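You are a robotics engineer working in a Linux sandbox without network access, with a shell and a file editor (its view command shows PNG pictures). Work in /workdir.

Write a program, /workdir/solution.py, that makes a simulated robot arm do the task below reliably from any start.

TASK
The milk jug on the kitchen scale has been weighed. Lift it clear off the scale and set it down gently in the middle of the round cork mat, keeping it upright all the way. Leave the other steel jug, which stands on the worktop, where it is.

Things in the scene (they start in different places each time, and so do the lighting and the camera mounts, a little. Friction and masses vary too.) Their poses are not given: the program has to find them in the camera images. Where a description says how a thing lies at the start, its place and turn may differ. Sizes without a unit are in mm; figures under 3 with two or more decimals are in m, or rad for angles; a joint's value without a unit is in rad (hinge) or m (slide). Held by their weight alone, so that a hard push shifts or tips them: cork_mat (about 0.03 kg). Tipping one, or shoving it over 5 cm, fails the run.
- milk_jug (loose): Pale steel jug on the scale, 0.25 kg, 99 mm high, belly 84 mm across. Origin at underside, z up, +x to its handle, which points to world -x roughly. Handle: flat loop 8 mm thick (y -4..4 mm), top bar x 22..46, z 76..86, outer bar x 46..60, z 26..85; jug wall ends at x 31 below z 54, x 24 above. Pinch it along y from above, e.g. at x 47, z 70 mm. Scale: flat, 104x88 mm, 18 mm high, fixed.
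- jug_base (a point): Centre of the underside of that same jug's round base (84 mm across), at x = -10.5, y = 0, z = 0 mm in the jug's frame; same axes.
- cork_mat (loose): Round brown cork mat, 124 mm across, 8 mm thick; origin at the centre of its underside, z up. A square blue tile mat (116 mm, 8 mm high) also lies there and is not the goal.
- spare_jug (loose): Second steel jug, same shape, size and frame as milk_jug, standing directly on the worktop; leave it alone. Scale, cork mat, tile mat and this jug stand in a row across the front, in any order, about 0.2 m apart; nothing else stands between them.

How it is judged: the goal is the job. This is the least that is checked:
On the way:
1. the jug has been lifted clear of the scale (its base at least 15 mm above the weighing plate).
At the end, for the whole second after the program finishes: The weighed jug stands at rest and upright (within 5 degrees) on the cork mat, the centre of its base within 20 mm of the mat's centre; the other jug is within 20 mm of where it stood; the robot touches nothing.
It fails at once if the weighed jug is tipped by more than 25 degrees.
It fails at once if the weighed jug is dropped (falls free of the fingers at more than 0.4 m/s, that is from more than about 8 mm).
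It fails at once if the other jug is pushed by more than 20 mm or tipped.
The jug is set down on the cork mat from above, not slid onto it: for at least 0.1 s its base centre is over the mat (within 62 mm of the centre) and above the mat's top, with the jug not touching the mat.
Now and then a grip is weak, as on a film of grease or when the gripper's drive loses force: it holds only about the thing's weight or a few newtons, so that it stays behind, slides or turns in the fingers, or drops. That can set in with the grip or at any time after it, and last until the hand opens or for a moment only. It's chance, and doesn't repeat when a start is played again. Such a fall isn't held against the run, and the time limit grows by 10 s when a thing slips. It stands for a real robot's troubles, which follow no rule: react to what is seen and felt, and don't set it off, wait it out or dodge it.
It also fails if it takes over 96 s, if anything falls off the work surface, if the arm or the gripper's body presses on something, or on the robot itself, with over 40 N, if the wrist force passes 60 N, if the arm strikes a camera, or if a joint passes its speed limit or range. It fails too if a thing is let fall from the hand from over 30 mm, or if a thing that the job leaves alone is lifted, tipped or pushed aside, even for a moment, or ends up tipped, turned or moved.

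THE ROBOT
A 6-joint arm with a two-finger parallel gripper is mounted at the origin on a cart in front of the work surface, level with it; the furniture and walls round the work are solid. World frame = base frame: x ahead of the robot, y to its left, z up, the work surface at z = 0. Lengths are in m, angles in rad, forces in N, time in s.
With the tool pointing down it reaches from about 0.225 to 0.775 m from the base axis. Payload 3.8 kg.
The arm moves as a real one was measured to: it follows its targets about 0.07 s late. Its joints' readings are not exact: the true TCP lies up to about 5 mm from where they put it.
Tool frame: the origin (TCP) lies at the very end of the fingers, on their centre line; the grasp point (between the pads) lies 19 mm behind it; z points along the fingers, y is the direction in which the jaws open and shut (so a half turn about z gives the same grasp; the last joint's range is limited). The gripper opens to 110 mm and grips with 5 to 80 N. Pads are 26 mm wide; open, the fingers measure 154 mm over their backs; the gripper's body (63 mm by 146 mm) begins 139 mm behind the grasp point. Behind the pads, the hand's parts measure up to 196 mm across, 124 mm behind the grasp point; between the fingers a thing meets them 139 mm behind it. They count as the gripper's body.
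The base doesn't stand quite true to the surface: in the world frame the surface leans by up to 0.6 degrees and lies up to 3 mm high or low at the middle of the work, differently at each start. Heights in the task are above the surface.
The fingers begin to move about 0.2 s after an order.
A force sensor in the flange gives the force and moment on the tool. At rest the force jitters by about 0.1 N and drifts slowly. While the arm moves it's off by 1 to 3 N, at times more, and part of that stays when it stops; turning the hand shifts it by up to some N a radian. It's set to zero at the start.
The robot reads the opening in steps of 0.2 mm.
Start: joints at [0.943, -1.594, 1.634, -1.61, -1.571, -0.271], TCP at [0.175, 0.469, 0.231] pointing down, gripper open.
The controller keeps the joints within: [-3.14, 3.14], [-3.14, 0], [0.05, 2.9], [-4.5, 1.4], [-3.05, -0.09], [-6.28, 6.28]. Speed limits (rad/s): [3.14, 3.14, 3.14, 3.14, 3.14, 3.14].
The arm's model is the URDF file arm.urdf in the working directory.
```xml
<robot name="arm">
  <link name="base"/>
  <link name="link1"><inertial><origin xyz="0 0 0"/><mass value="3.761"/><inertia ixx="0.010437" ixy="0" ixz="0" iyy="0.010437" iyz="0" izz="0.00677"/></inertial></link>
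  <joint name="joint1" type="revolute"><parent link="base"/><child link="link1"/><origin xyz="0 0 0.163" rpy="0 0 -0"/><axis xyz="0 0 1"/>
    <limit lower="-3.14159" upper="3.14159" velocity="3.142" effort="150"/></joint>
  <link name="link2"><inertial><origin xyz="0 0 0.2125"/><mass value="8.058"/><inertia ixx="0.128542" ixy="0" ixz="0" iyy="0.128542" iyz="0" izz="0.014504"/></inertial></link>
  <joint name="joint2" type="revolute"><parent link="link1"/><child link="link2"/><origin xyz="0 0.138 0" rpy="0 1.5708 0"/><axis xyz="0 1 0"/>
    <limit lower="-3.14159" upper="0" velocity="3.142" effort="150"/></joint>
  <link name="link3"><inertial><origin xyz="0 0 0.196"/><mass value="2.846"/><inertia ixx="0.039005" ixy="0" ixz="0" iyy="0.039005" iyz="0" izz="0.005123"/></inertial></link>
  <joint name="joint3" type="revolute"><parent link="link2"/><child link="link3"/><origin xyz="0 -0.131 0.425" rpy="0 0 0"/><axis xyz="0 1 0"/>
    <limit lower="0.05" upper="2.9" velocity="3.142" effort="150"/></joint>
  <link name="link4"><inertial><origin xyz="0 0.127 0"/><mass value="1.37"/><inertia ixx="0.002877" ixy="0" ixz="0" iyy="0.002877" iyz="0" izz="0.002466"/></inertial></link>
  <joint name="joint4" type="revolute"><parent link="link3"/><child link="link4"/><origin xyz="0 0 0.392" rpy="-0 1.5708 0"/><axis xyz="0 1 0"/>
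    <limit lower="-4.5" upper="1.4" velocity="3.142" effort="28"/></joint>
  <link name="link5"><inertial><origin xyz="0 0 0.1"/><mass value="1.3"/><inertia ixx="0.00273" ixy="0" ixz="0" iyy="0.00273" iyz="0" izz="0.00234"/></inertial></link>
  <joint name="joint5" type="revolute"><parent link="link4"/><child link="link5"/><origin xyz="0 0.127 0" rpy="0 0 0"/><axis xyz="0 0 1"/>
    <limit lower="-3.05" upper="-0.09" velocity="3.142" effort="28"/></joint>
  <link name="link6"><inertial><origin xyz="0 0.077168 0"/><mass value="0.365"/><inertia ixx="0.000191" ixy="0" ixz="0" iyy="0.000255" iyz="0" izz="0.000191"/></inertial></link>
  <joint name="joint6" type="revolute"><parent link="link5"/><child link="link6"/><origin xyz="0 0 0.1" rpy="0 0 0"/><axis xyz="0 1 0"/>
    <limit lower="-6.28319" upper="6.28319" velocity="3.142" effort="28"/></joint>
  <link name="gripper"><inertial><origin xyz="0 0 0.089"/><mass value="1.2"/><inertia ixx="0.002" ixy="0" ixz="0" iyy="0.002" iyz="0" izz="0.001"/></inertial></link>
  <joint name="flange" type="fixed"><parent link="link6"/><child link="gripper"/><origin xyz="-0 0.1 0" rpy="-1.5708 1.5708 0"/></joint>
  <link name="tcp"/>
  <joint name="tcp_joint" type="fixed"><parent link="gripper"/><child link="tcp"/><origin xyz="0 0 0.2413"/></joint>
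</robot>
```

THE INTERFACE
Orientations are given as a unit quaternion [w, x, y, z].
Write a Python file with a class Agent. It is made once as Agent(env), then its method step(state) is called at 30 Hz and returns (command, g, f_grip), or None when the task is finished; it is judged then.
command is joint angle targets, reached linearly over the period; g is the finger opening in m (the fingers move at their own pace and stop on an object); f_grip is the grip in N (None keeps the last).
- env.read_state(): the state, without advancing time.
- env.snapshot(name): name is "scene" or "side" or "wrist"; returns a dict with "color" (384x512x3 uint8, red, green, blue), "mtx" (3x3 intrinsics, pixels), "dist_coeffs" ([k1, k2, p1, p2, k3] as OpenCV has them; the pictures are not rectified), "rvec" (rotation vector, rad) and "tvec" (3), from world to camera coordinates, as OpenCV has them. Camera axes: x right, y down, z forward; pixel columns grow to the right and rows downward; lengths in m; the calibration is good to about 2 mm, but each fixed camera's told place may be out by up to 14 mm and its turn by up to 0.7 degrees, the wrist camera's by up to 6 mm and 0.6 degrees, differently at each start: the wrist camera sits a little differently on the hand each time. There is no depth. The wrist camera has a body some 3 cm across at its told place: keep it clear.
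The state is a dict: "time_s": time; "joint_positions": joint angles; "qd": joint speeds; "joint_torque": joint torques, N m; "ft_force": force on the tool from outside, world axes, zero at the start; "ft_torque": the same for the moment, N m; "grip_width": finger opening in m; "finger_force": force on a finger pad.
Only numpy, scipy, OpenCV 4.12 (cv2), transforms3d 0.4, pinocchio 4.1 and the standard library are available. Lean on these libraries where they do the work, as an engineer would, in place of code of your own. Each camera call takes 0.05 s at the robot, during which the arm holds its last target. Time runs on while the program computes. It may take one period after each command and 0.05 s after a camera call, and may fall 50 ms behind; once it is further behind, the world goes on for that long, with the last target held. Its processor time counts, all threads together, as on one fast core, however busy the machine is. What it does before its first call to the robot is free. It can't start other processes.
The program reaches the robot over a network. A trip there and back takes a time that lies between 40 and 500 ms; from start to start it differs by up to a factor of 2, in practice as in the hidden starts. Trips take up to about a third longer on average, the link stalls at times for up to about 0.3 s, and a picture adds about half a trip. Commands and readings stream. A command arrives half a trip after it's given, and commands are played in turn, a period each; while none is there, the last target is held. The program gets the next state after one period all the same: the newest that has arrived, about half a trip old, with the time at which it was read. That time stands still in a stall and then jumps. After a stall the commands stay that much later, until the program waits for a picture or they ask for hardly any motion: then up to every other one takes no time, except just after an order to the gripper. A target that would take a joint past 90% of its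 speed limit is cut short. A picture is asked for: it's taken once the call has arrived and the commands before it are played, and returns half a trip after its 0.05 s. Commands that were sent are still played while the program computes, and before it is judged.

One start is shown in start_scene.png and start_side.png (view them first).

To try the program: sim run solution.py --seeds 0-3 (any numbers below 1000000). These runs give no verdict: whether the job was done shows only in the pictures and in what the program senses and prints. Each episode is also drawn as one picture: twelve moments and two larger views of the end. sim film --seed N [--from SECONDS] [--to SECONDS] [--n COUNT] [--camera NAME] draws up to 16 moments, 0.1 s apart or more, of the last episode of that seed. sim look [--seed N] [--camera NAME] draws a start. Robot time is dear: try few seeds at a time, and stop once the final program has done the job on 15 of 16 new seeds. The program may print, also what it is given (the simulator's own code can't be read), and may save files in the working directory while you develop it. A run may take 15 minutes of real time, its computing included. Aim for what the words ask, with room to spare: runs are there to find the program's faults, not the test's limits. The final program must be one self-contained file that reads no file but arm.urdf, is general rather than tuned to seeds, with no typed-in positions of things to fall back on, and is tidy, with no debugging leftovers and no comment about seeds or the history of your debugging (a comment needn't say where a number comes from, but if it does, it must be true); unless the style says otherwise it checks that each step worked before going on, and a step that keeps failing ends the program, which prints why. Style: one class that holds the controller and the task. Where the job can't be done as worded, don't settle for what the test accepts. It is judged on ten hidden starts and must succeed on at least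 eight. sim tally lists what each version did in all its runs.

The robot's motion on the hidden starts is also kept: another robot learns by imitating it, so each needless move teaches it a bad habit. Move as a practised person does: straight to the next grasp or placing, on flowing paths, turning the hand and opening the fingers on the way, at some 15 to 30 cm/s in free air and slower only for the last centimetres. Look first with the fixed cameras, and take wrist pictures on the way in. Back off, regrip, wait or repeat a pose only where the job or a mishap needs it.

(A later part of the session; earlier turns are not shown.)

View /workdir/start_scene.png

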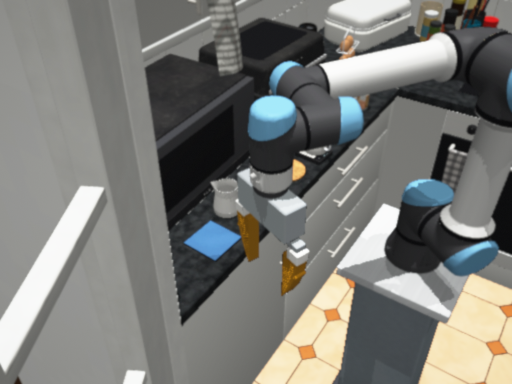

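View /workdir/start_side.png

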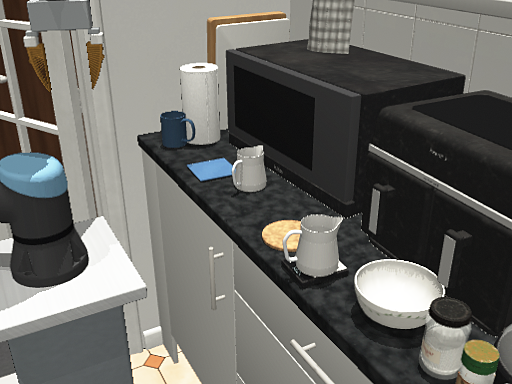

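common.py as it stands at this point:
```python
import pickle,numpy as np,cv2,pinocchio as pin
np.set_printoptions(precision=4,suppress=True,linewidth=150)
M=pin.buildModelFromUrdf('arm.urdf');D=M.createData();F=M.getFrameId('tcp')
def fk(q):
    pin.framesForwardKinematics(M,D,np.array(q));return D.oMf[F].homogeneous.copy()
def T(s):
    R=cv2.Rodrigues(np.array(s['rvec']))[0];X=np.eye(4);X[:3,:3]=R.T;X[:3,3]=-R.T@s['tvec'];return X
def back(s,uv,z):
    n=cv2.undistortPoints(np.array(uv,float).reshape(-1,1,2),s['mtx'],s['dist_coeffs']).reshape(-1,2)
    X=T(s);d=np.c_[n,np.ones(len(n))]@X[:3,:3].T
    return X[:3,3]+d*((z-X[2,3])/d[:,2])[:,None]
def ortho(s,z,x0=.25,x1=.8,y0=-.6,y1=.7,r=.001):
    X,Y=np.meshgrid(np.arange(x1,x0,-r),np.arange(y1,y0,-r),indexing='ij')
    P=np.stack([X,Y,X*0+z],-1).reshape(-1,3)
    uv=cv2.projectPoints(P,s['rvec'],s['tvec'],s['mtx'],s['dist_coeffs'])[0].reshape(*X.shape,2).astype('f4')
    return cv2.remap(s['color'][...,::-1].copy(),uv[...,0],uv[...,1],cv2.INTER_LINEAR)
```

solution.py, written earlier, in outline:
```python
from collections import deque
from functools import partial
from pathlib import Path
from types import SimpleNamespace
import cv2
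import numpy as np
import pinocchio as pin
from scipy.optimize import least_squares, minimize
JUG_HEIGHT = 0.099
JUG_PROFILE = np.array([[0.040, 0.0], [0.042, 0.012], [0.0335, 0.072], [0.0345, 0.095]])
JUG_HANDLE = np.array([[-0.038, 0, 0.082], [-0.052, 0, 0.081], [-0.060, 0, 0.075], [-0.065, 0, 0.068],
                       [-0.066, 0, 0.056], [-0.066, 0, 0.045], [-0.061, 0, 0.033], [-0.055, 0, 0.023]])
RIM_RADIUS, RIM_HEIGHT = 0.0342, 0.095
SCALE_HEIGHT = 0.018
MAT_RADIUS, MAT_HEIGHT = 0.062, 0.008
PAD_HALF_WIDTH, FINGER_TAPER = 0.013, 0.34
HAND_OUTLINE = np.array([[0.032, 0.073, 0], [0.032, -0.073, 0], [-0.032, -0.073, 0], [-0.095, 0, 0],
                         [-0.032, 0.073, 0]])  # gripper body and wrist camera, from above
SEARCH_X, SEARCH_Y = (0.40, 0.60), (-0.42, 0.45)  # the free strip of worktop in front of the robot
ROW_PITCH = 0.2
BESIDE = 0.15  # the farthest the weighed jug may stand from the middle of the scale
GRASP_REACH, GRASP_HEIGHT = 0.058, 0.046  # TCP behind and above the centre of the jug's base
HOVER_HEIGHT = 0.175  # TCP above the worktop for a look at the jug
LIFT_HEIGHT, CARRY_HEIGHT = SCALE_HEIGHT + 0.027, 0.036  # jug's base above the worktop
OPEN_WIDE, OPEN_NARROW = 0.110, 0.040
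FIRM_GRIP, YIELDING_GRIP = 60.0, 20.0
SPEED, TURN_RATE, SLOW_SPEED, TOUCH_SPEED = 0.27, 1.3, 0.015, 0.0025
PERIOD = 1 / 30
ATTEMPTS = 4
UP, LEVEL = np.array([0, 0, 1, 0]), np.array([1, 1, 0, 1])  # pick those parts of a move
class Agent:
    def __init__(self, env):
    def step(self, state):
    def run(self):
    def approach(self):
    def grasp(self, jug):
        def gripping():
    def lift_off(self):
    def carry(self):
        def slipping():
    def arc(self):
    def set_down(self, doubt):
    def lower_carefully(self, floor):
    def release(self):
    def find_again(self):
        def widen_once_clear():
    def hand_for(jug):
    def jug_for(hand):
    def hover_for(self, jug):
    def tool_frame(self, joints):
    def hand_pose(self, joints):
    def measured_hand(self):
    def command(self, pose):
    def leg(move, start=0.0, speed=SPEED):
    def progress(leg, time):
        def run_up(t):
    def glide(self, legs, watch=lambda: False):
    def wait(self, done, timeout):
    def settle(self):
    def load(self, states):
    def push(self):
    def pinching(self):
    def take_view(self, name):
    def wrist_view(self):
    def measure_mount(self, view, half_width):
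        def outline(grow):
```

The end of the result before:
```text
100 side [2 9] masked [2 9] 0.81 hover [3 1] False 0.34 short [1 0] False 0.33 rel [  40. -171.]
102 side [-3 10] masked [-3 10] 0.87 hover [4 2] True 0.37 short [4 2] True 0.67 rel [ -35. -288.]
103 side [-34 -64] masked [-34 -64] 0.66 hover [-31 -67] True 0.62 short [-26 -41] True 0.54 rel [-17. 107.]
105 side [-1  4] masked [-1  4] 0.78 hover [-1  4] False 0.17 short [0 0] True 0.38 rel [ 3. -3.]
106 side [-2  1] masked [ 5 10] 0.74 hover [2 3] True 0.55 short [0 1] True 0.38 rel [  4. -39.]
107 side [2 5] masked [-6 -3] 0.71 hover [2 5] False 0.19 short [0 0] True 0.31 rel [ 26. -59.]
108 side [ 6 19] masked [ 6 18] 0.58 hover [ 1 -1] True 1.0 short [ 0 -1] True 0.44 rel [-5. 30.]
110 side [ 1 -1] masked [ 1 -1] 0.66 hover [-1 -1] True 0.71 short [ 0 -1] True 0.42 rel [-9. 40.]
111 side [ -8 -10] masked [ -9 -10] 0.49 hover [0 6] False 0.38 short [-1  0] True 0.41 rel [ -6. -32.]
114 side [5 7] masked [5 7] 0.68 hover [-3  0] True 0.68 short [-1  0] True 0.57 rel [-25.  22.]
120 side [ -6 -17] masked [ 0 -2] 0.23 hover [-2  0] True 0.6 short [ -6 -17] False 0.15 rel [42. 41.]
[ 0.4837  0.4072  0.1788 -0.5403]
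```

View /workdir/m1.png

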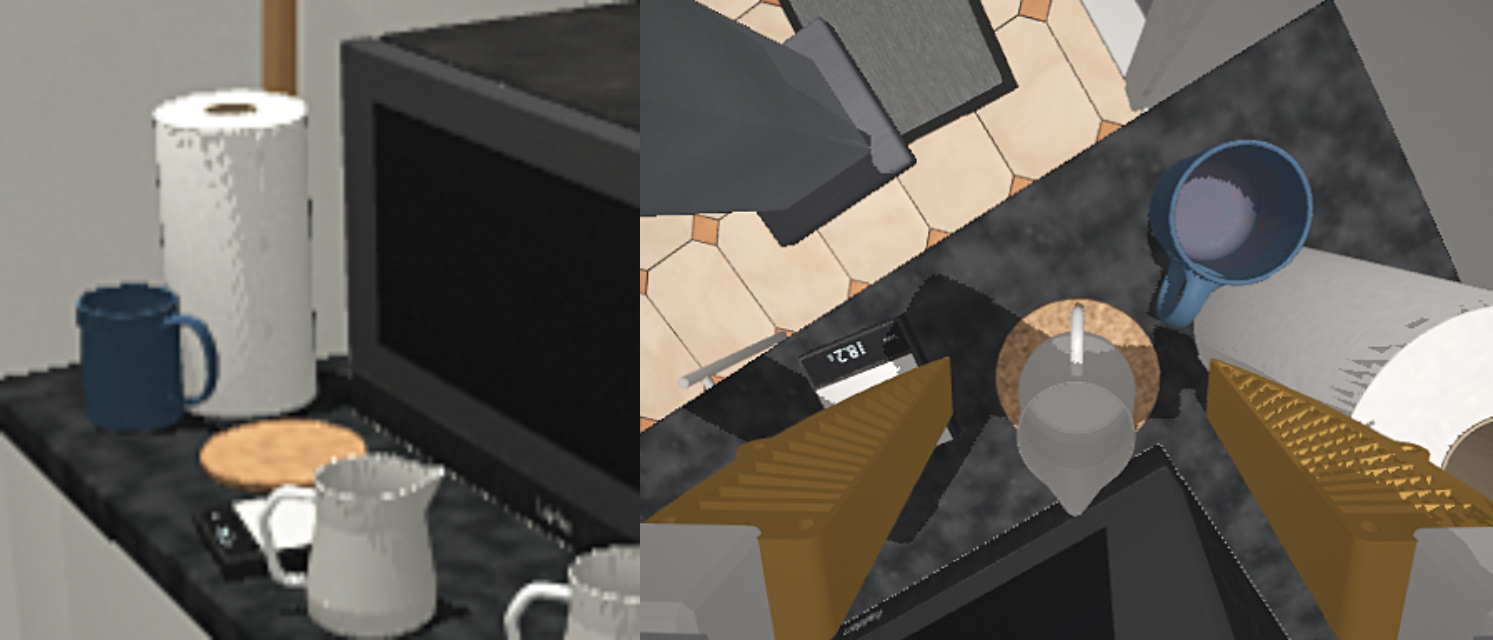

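```bash
cd /workdir && python - <<'E'
from common import *
from solution import *
shots=pickle.load(open('data/r108.pkl','rb'))[0]
s,w=shots[0],shots[-1]
sp=lambda u,v:[u/4+140-.375,v/4+40-.375]
wp=lambda u,v:[(u-640)*.6,v*.6]
print('base front',back(s,[sp(250,417),sp(316,397)],0))
print('wrist base',back(w,[wp(1194,320),wp(1200,350),wp(1205,295)],0))
for z in (.21,.23,.25): print(z,back(s,[sp(231,109),sp(153,112),sp(307,104)],z)[:,:2].ravel(),back(w,[wp(1352,415),wp(1400,350),wp(1490,307)],z)[:,:2].ravel())
print('cam',T(w)[:3,3],w['hand'])
L=pickle.load(open('data/looks.pkl','rb'));R=[]
for k,sh in L.items():
    a=Agent(SimpleNamespace(snapshot=lambda n:sh));mat,j,spare,sure=a.survey();R.append((k,*mat[:2],*j))
R=np.array(R);np.save('data/R.npy',R)
print(R[np.argsort(-R[:,2])[:8]]);print(R[np.argsort(-R[:,4])[:8]])
E
```

```text
base front [[0.5563 0.5152 0.    ]
 [0.6226 0.5299 0.    ]]
wrist base [[0.5462 0.477  0.    ]
 [0.5696 0.4698 0.    ]
 [0.5333 0.4932 0.    ]]
0.21 [0.6198 0.67   0.5598 0.6936 0.6821 0.6538] [0.5412 0.4951 0.5268 0.521  0.5291 0.5563]
0.23 [0.5848 0.5897 0.5277 0.6122 0.644  0.5743] [0.5279 0.4899 0.5151 0.5131 0.5171 0.5446]
0.25 [0.5497 0.5094 0.4955 0.5308 0.606  0.4947] [0.5146 0.4847 0.5033 0.5051 0.505  0.5329]
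cam [0.4159 0.4463 0.3982] [ 0.4837  0.4072  0.1788 -0.5403]
[[ 34.       0.5333   0.3831   0.5164  -0.09     0.018   -0.55  ]
 [111.       0.5054   0.3637   0.437   -0.3131   0.      -0.2   ]
 [ 18.       0.5271   0.3596   0.4641   0.0971   0.      -0.55  ]
 [ 21.       0.5145   0.3501   0.4902  -0.2024   0.018   -0.15  ]
 [121.       0.5217   0.3439   0.4639  -0.2322   0.018    0.    ]
 [ 44.       0.5017   0.343    0.4722  -0.2093   0.018    0.9   ]
 [119.       0.4943   0.3411   0.4607  -0.1377   0.      -1.05  ]
 [ 16.       0.5142   0.3408   0.4541  -0.223    0.018   -0.3   ]]
[[ 80.       0.4743   0.0374   0.437    0.3984   0.       0.55  ]
 [ 78.       0.506    0.1624   0.518    0.3621   0.018   -0.15  ]
 [ 98.       0.5148   0.1434   0.5082   0.3346   0.018   -0.15  ]
 [101.       0.5078  -0.3206   0.4722   0.3277   0.018    0.25  ]
 [ 17.       0.5059  -0.2925   0.518    0.3255   0.018    0.05  ]
 [ 56.       0.4997  -0.0849   0.4803   0.3231   0.018    0.95  ]
 [ 73.       0.4969  -0.2373   0.4754   0.3186   0.018    0.15  ]
 [127.       0.5004  -0.0658   0.4672   0.3162   0.018    0.45  ]]
```

```bash
cd /workdir && sim run solution.py --seeds 204 && sim run solution.py --seeds 208-211
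cat > ends.py <<'E'
import sys,glob,os,cv2,numpy as np
O=[]
for s in sys.argv[1:]:
    f=max(glob.glob(f'pics/film_*_{s}.png'),key=os.path.getmtime);i=cv2.imread(f)
    o=np.hstack([cv2.resize(i[:225,:300],(450,338)),cv2.resize(i[675:],(900,338),interpolation=cv2.INTER_AREA)])
    cv2.putText(o,s,(5,330),0,1,(0,255,255),2);O.append(o)
cv2.imwrite('m1.png',np.vstack(O))
E
python ends.py 204 208 209 210 211
```

View /workdir/m1.png

```text
seed 204: ran (26.9 s, 0.96 s of it while the program computed)
  peaks (forces smoothed over 0.04 s; joint_speed as a share of its limit): {'wrist_N': 14.81, 'joint_speed': 0.58}
  printed:
    No jug stands on the scale; taking the one beside it.
    The jug did not come up with the hand.
    The jug is not in place yet.
    The jug stands on the cork mat, 0 mm from its centre.
seed 204 drawn, picture: /workdir/pics/film_65_204.png
1 run
seed 208: ran (24.78 s, 1.32 s of it while the program computed)
  peaks (forces smoothed over 0.04 s; joint_speed as a share of its limit): {'wrist_N': 5.21, 'joint_speed': 0.51}
  printed:
    The jug slipped.
    Stopped: the jug was not found standing upright.
seed 209: ran (29.47 s, 0.92 s of it while the program computed)
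  peaks (forces smoothed over 0.04 s; joint_speed as a share of its limit): {'wrist_N': 3.19, 'joint_speed': 0.59}
  printed:
    The jug did not come up with the hand.
    The jug is not in place yet.
    The jug slipped.
    The jug is not in place yet.
    The jug slipped.
    The jug is not in place yet.
    The jug slipped.
    The jug is not in place yet.
    Stopped: the jug was not in place after 4 attempts.
seed 210: ran (20.01 s, 0.83 s of it while the program computed)
  peaks (forces smoothed over 0.04 s; joint_speed as a share of its limit): {'wrist_N': 11.22, 'joint_speed': 0.56}
  printed:
    The jug stands on the cork mat, 1 mm from its centre.
seed 211: ran (21.62 s, 0.88 s of it while the program computed)
  peaks (forces smoothed over 0.04 s; joint_speed as a share of its limit): {'wrist_N': 16.62, 'joint_speed': 0.56}
  printed:
    No jug stands on the scale; taking the one beside it.
    The jug stands on the cork mat, 1 mm from its centre.
seed 208 drawn, picture: /workdir/pics/film_69_208.png
seed 209 drawn, picture: /workdir/pics/film_69_209.png
seed 210 drawn, picture: /workdir/pics/film_69_210.png
seed 211 drawn, picture: /workdir/pics/film_69_211.png
4 run
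```

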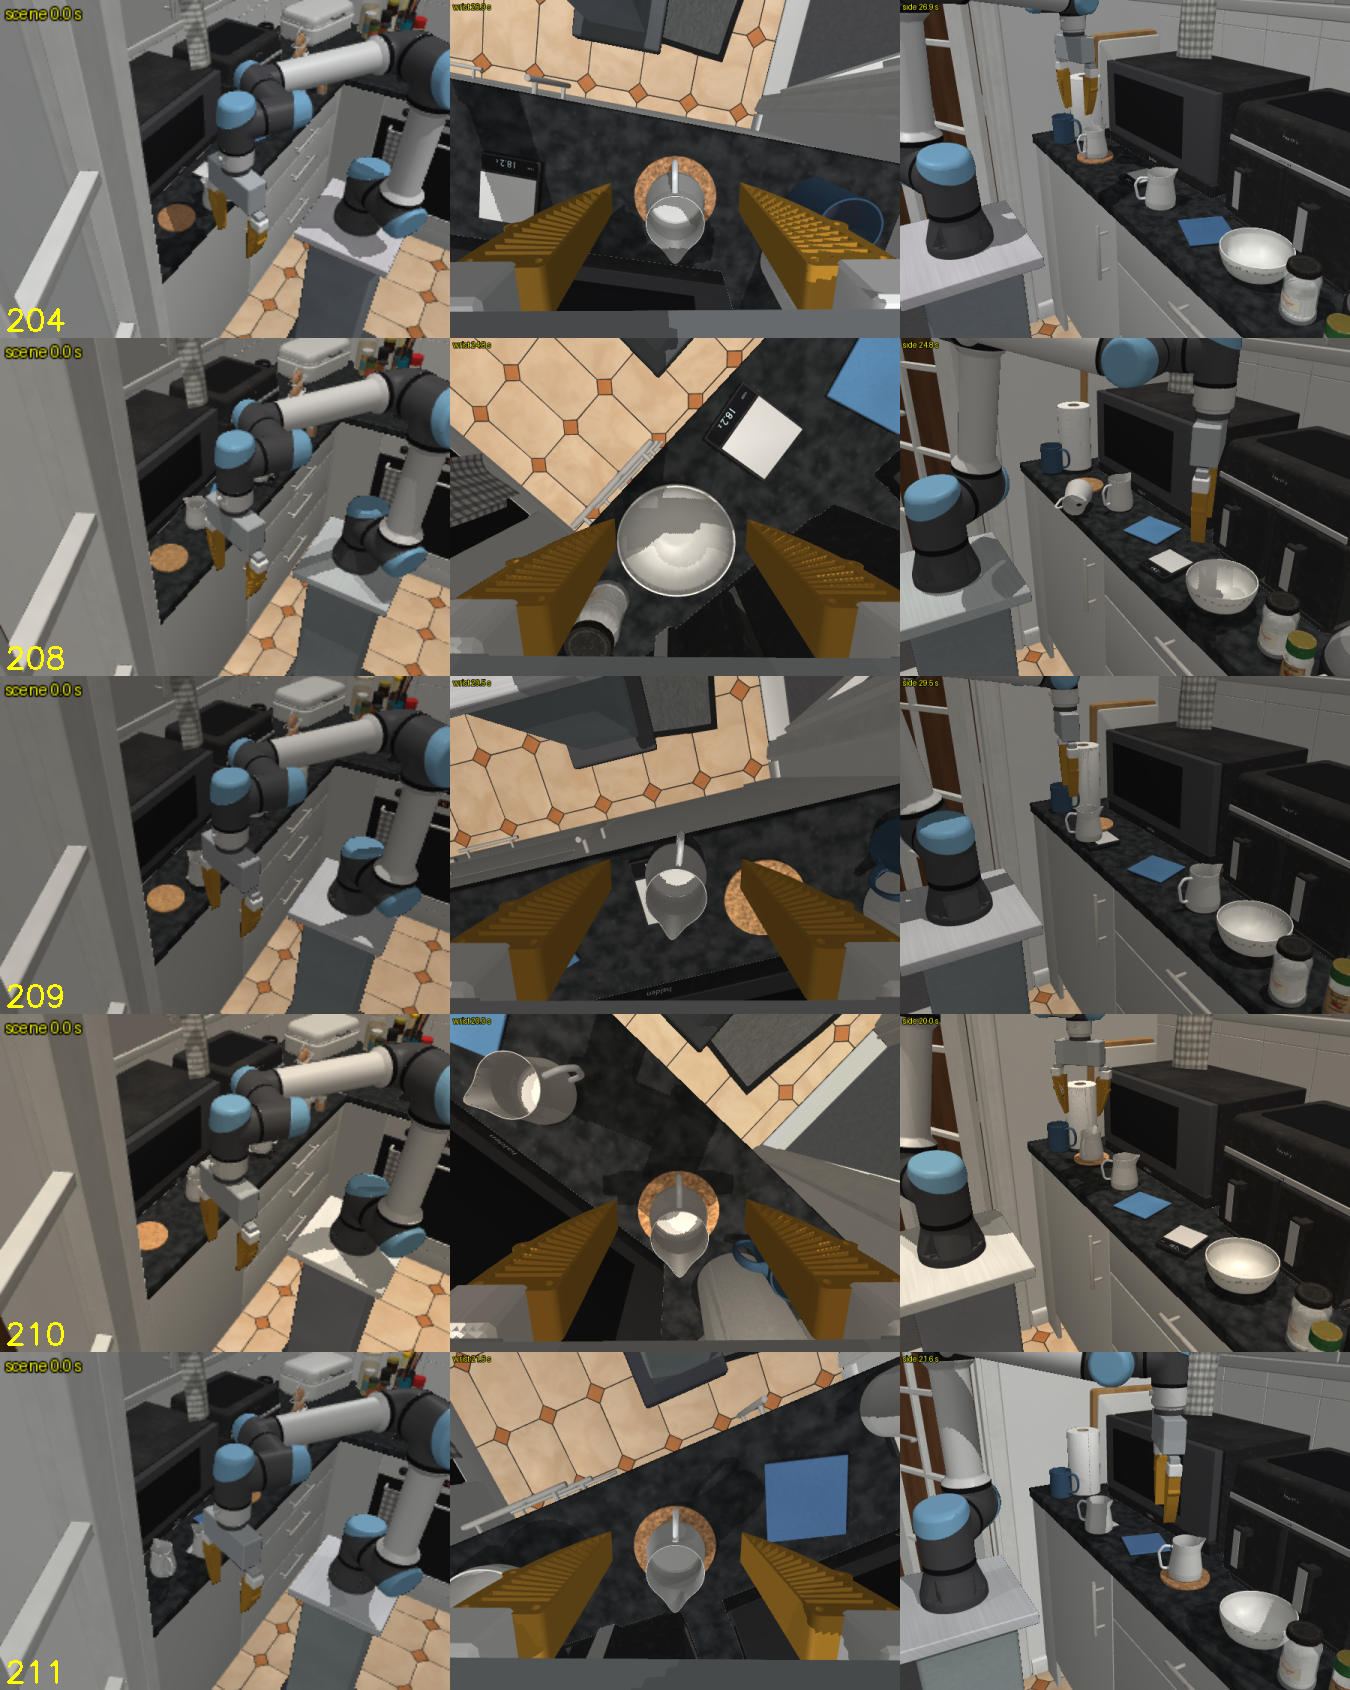

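```bash
cd /workdir && sim film --seed 208 --from 8.5 --to 14.5 --n 16 --camera side; sim film --seed 209 --from 5 --to 20 --n 16 --camera side;  sim film --seed 204 --from 6 --to 12 --n 16 --camera side; sim film --seed 209 --from 5 --to 20 --n 16 --camera wrist; sim tally | tail -2
```

```text
picture: /workdir/pics/part_6_208.png
picture: /workdir/pics/part_7_209.png
picture: /workdir/pics/part_8_204.png
picture: /workdir/pics/part_9_209.png
version 27, dev.py: 1 runs, on seeds 204; peak wrist force 18 N, highest fall 0 mm, largest shift of a thing to be left alone 0 mm
version 28, solution.py as it stands: 5 runs, on seeds 204,208-211; peak wrist force 17 N, highest fall 69 mm, largest shift of a thing to be left alone 504 mm
```

View /workdir/pics/part_6_208.png

View /workdir/pics/part_7_209.png

View /workdir/pics/part_8_204.png

View /workdir/pics/part_9_209.png

View /workdir/pics/film_69_211.png

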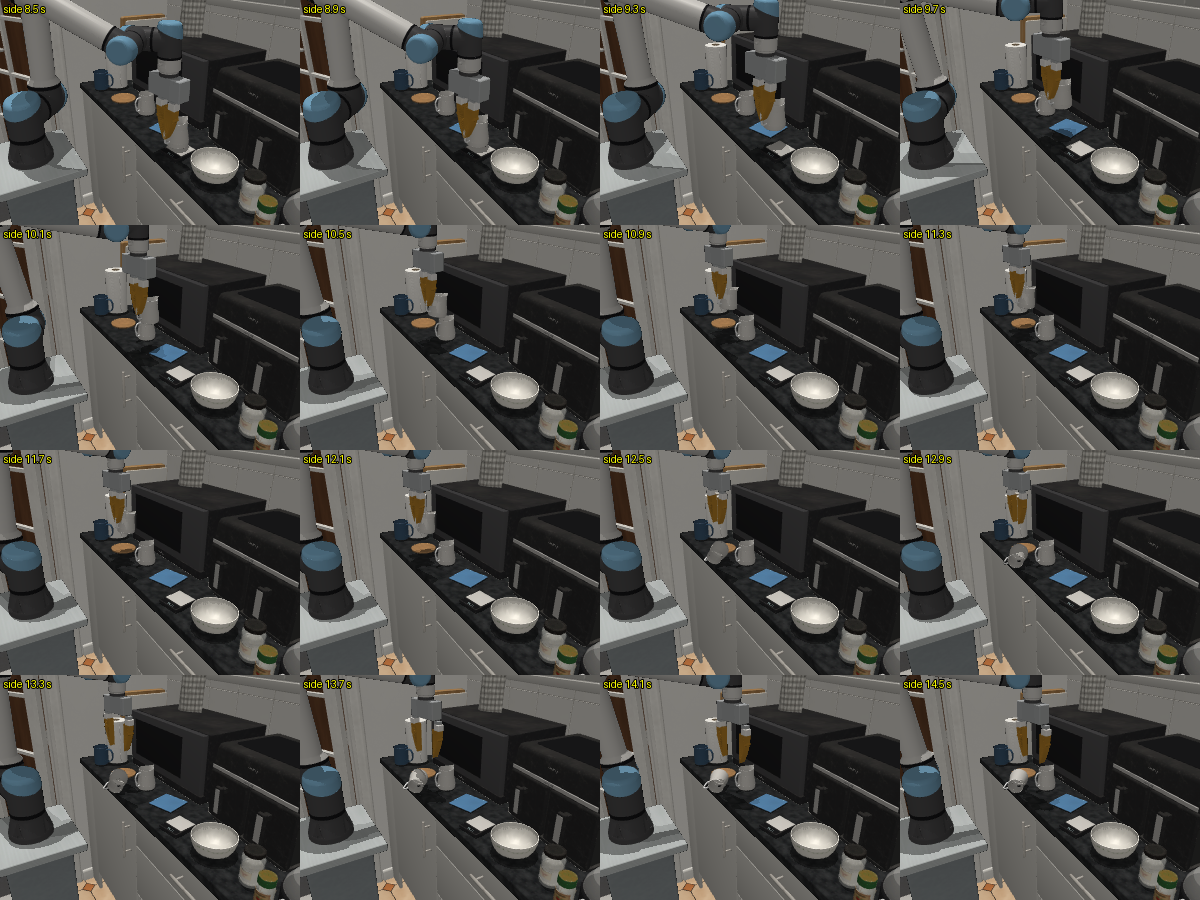

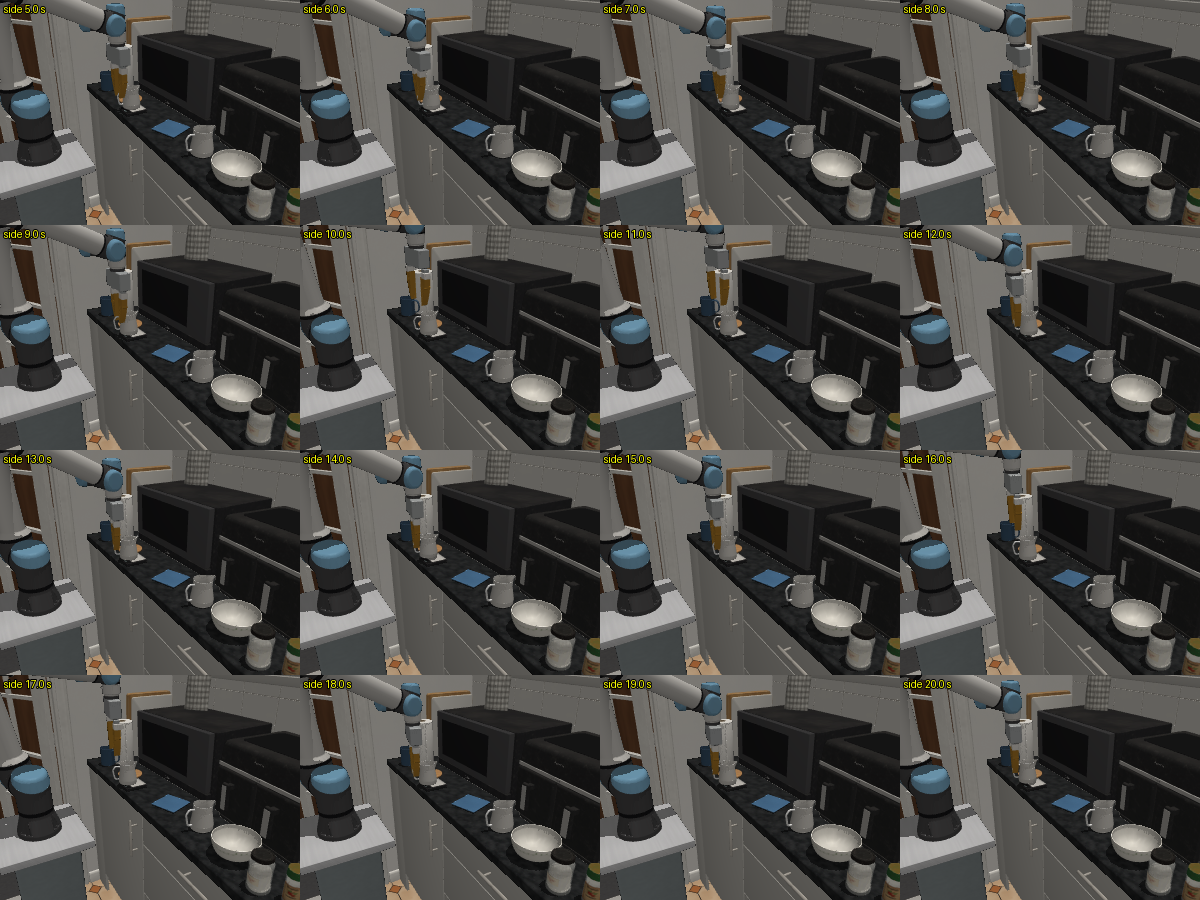

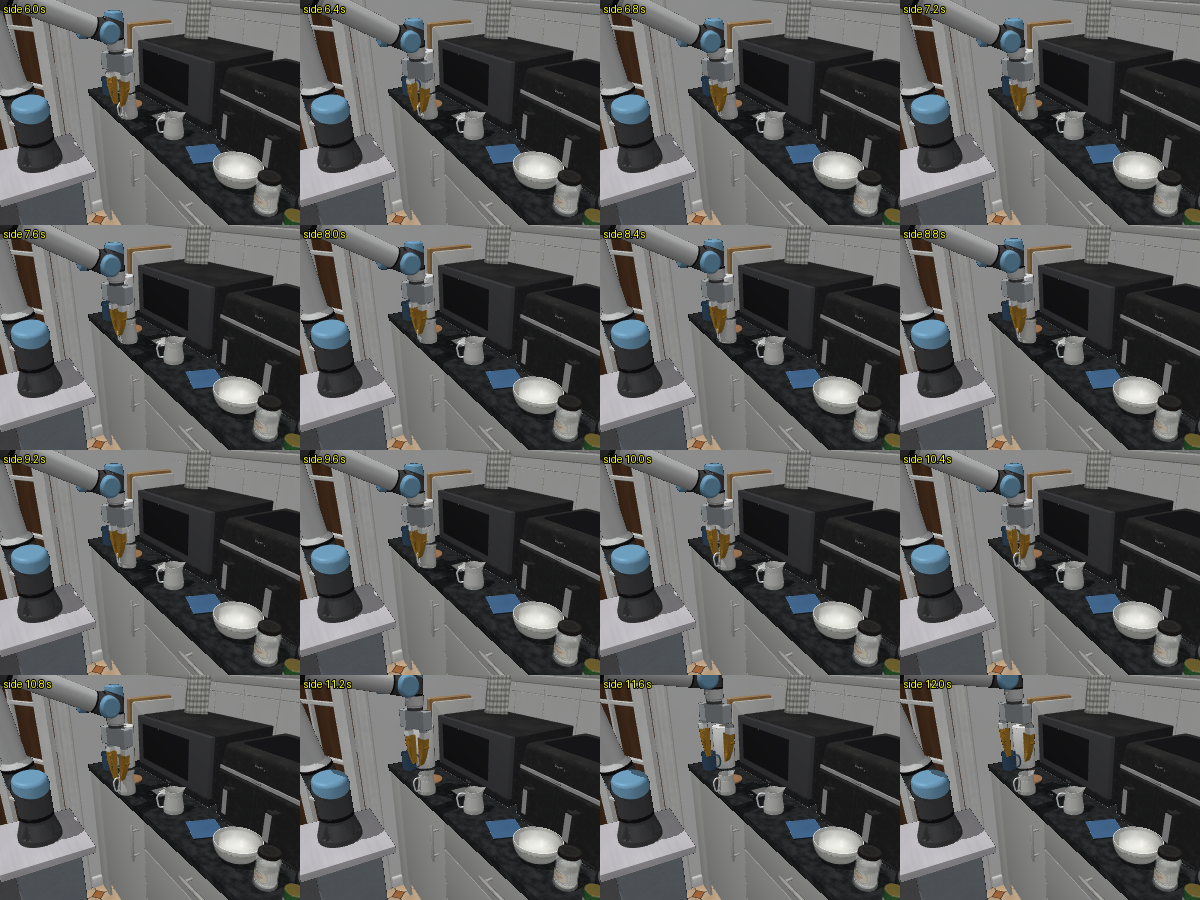

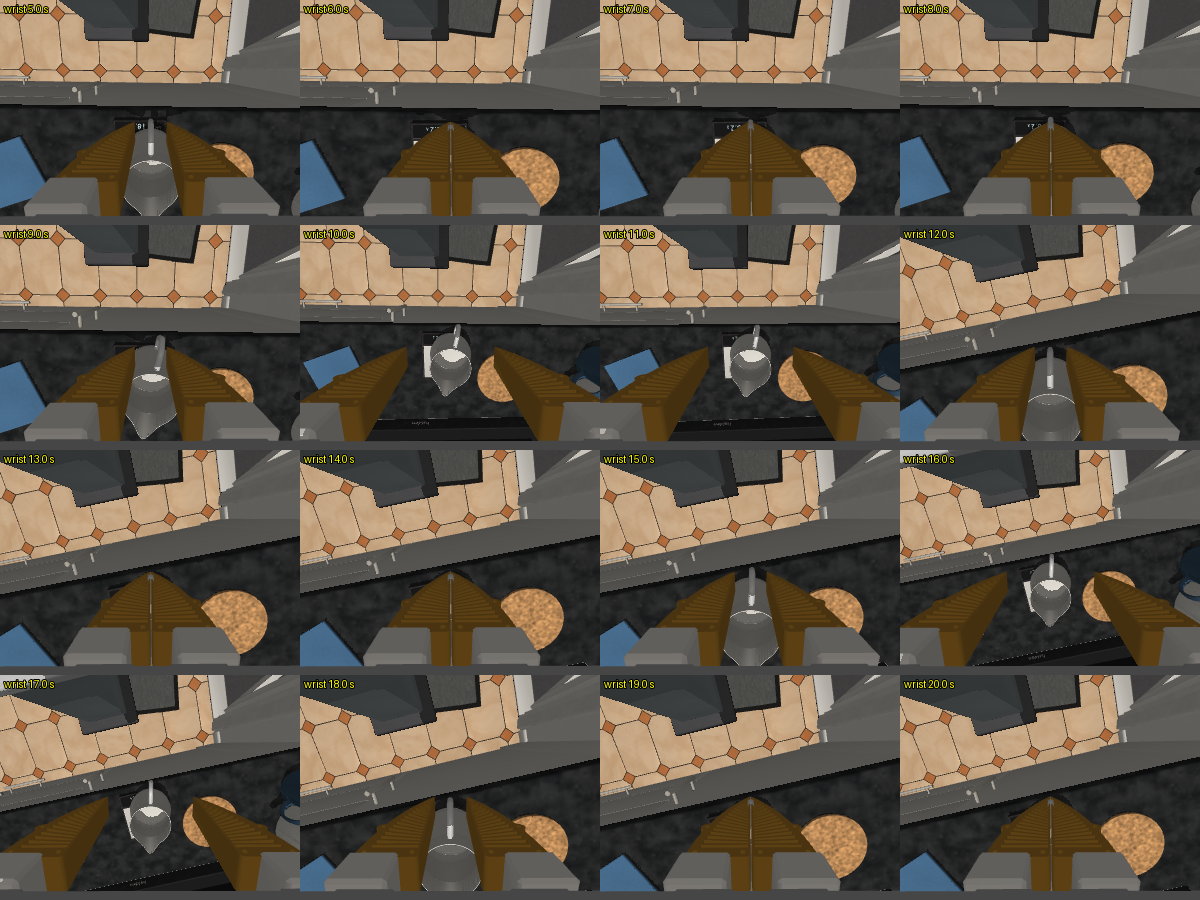

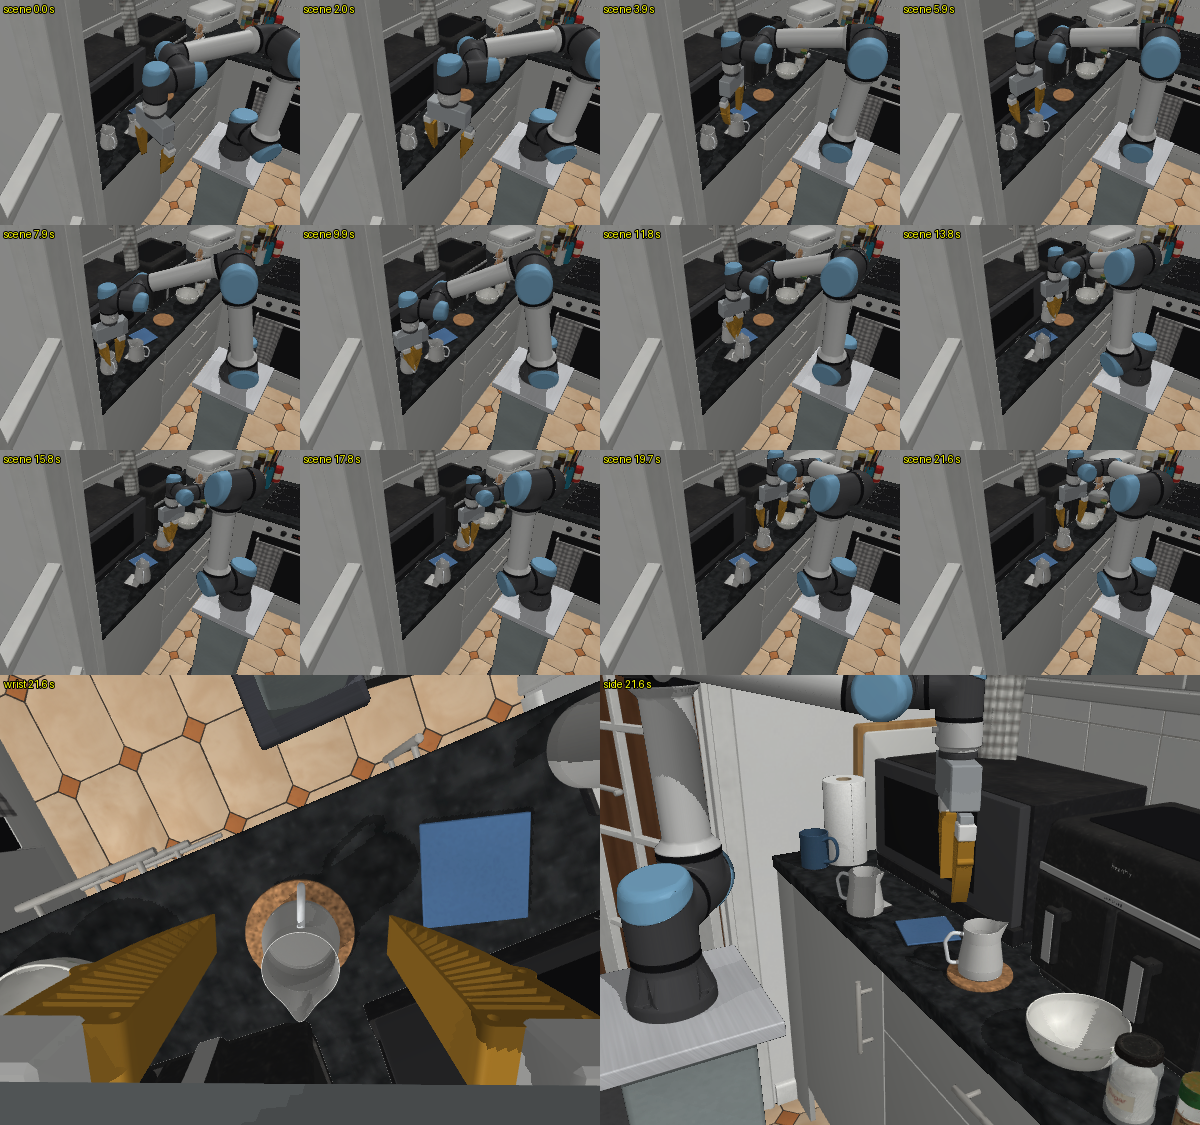

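```bash
cd /workdir && cat solution.py devtail.txt > dev.py; sim run dev.py --seeds 208-209; sim run dev.py --seeds 211; cat sig.py
```

```text
seed 208: ran (19.41 s, 0.42 s of it while the program computed)
  peaks (forces smoothed over 0.04 s; joint_speed as a share of its limit): {'wrist_N': 11.69, 'joint_speed': 0.51}
  printed:
    side [0.5298 0.3344 0.008 ] [ 0.4988 -0.1976  0.018   0.1   ] [0.5619 0.1514 0.     0.2   ] True
     jug [ 0.4814 -0.2109  0.0164  0.2019]
    lift True [-3.1853  0.1485]
    carry True [-2.8869  0.1434] shifted False hseen False
    touch 0.0027 doubt [0.0063]
     jug [0.5135 0.3245 0.0097 0.1961]
    end [0.5135 0.3245 0.0097 0.1961]
    The jug stands on the cork mat, 1 mm from its centre.
    saved 122 mat [0.5142 0.3238 0.0078]
seed 209: ran (15.41 s, 0.57 s of it while the program computed)
  peaks (forces smoothed over 0.04 s; joint_speed as a share of its limit): {'wrist_N': 10.76, 'joint_speed': 0.59}
  printed:
    side [0.5368 0.3401 0.008 ] [ 0.4836  0.2175  0.018  -0.15  ] [ 0.5335 -0.2608  0.     -0.1   ] True
     jug [0.4605 0.1928 0.0197 0.0235]
    lift True [-3.1479  0.1775]
    carry True [-2.7733  0.1546] shifted False hseen True
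    touch -0.0008 doubt [0.0024]
     jug [0.512  0.3175 0.0097 0.0231]
    end [0.512  0.3175 0.0097 0.0231]
    The jug stands on the cork mat, 1 mm from its centre.
    saved 121 mat [0.5121 0.3183 0.0095]
seed 208 drawn, picture: /workdir/pics/film_71_208.png
seed 209 drawn, picture: /workdir/pics/film_71_209.png
2 run
seed 211: ran (20.42 s, 0.82 s of it while the program computed)
  peaks (forces smoothed over 0.04 s; joint_speed as a share of its limit): {'wrist_N': 16.67, 'joint_speed': 0.56}
  printed:
    side [ 0.5166 -0.1864  0.008 ] [0.4834 0.2561 0.018  0.2   ] [ 0.4778  0.221   0.     -0.2   ] False
     jug [ 0.524   0.3157  0.0029 -0.3864]
     jug None
     scale False False
     jug [0.4545 0.1825 0.0168 0.1833]
     jug [ 0.5247  0.3157  0.0019 -0.4042]
     scale True False
    lift True [-3.2286  0.1566]
    carry True [-3.4574  0.1668] shifted False hseen True
    touch -0.0014 doubt [0.0031]
     jug [ 0.5241 -0.1921  0.0063  0.1962]
    end [ 0.5241 -0.1921  0.0063  0.1962]
    The jug stands on the cork mat, 1 mm from its centre.
    saved 123 mat [ 0.5234 -0.1917  0.0063]
seed 211 drawn, picture: /workdir/pics/film_72_211.png
1 run
from common import *
import sys
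O=[]
for n in sys.argv[1:]:
    shots,log,marks=pickle.load(open(f'data/r{n}.pkl','rb'));mk=dict(marks[::-1])
    t=np.array([l[0]['time_s'] for l in log]);W=np.array([np.r_[l[0]['ft_force'],l[0]['ft_torque']] for l in log]);P=np.array([l[4] for l in log])
    i=mk['descend']+2;W=W-W[i:i+6].mean(0);c,s=np.cos(P[:,3]),np.sin(P[:,3])
    fx=c*W[:,0]+s*W[:,1];my=c*W[:,4]-s*W[:,3]
    im=np.full((260,1900,3),255,'u1');t0=t[i]
    def pl(v,sc,col): cv2.polylines(im,[np.c_[(t[i:]-t0)*120,130-v[i:]*sc].astype('i4')],False,col)
    for y in range(30,260,50): cv2.line(im,(0,y),(1900,y),(220,220,220))
    f=lambda v:np.convolve(v,np.ones(6)/6)[:len(v)]
    pl(f(W[:,2]),20,(255,0,0));pl(f(my),500,(0,0,255));pl(f(fx),20,(0,160,0));pl(P[:,2],500,(0,0,0));pl(P[:,1],250,(150,150,150));pl(np.array([l[0]['grip_width'] for l in log]).clip(0,.012),10000,(200,0,200))
    for m,k in marks: cv2.putText(im,m,(int((t[min(k,len(t)-1)]-t0)*120),250),0,.4,(0,0,0))
    O.append(im)
cv2.imwrite('m1.png',np.vstack(O))
```

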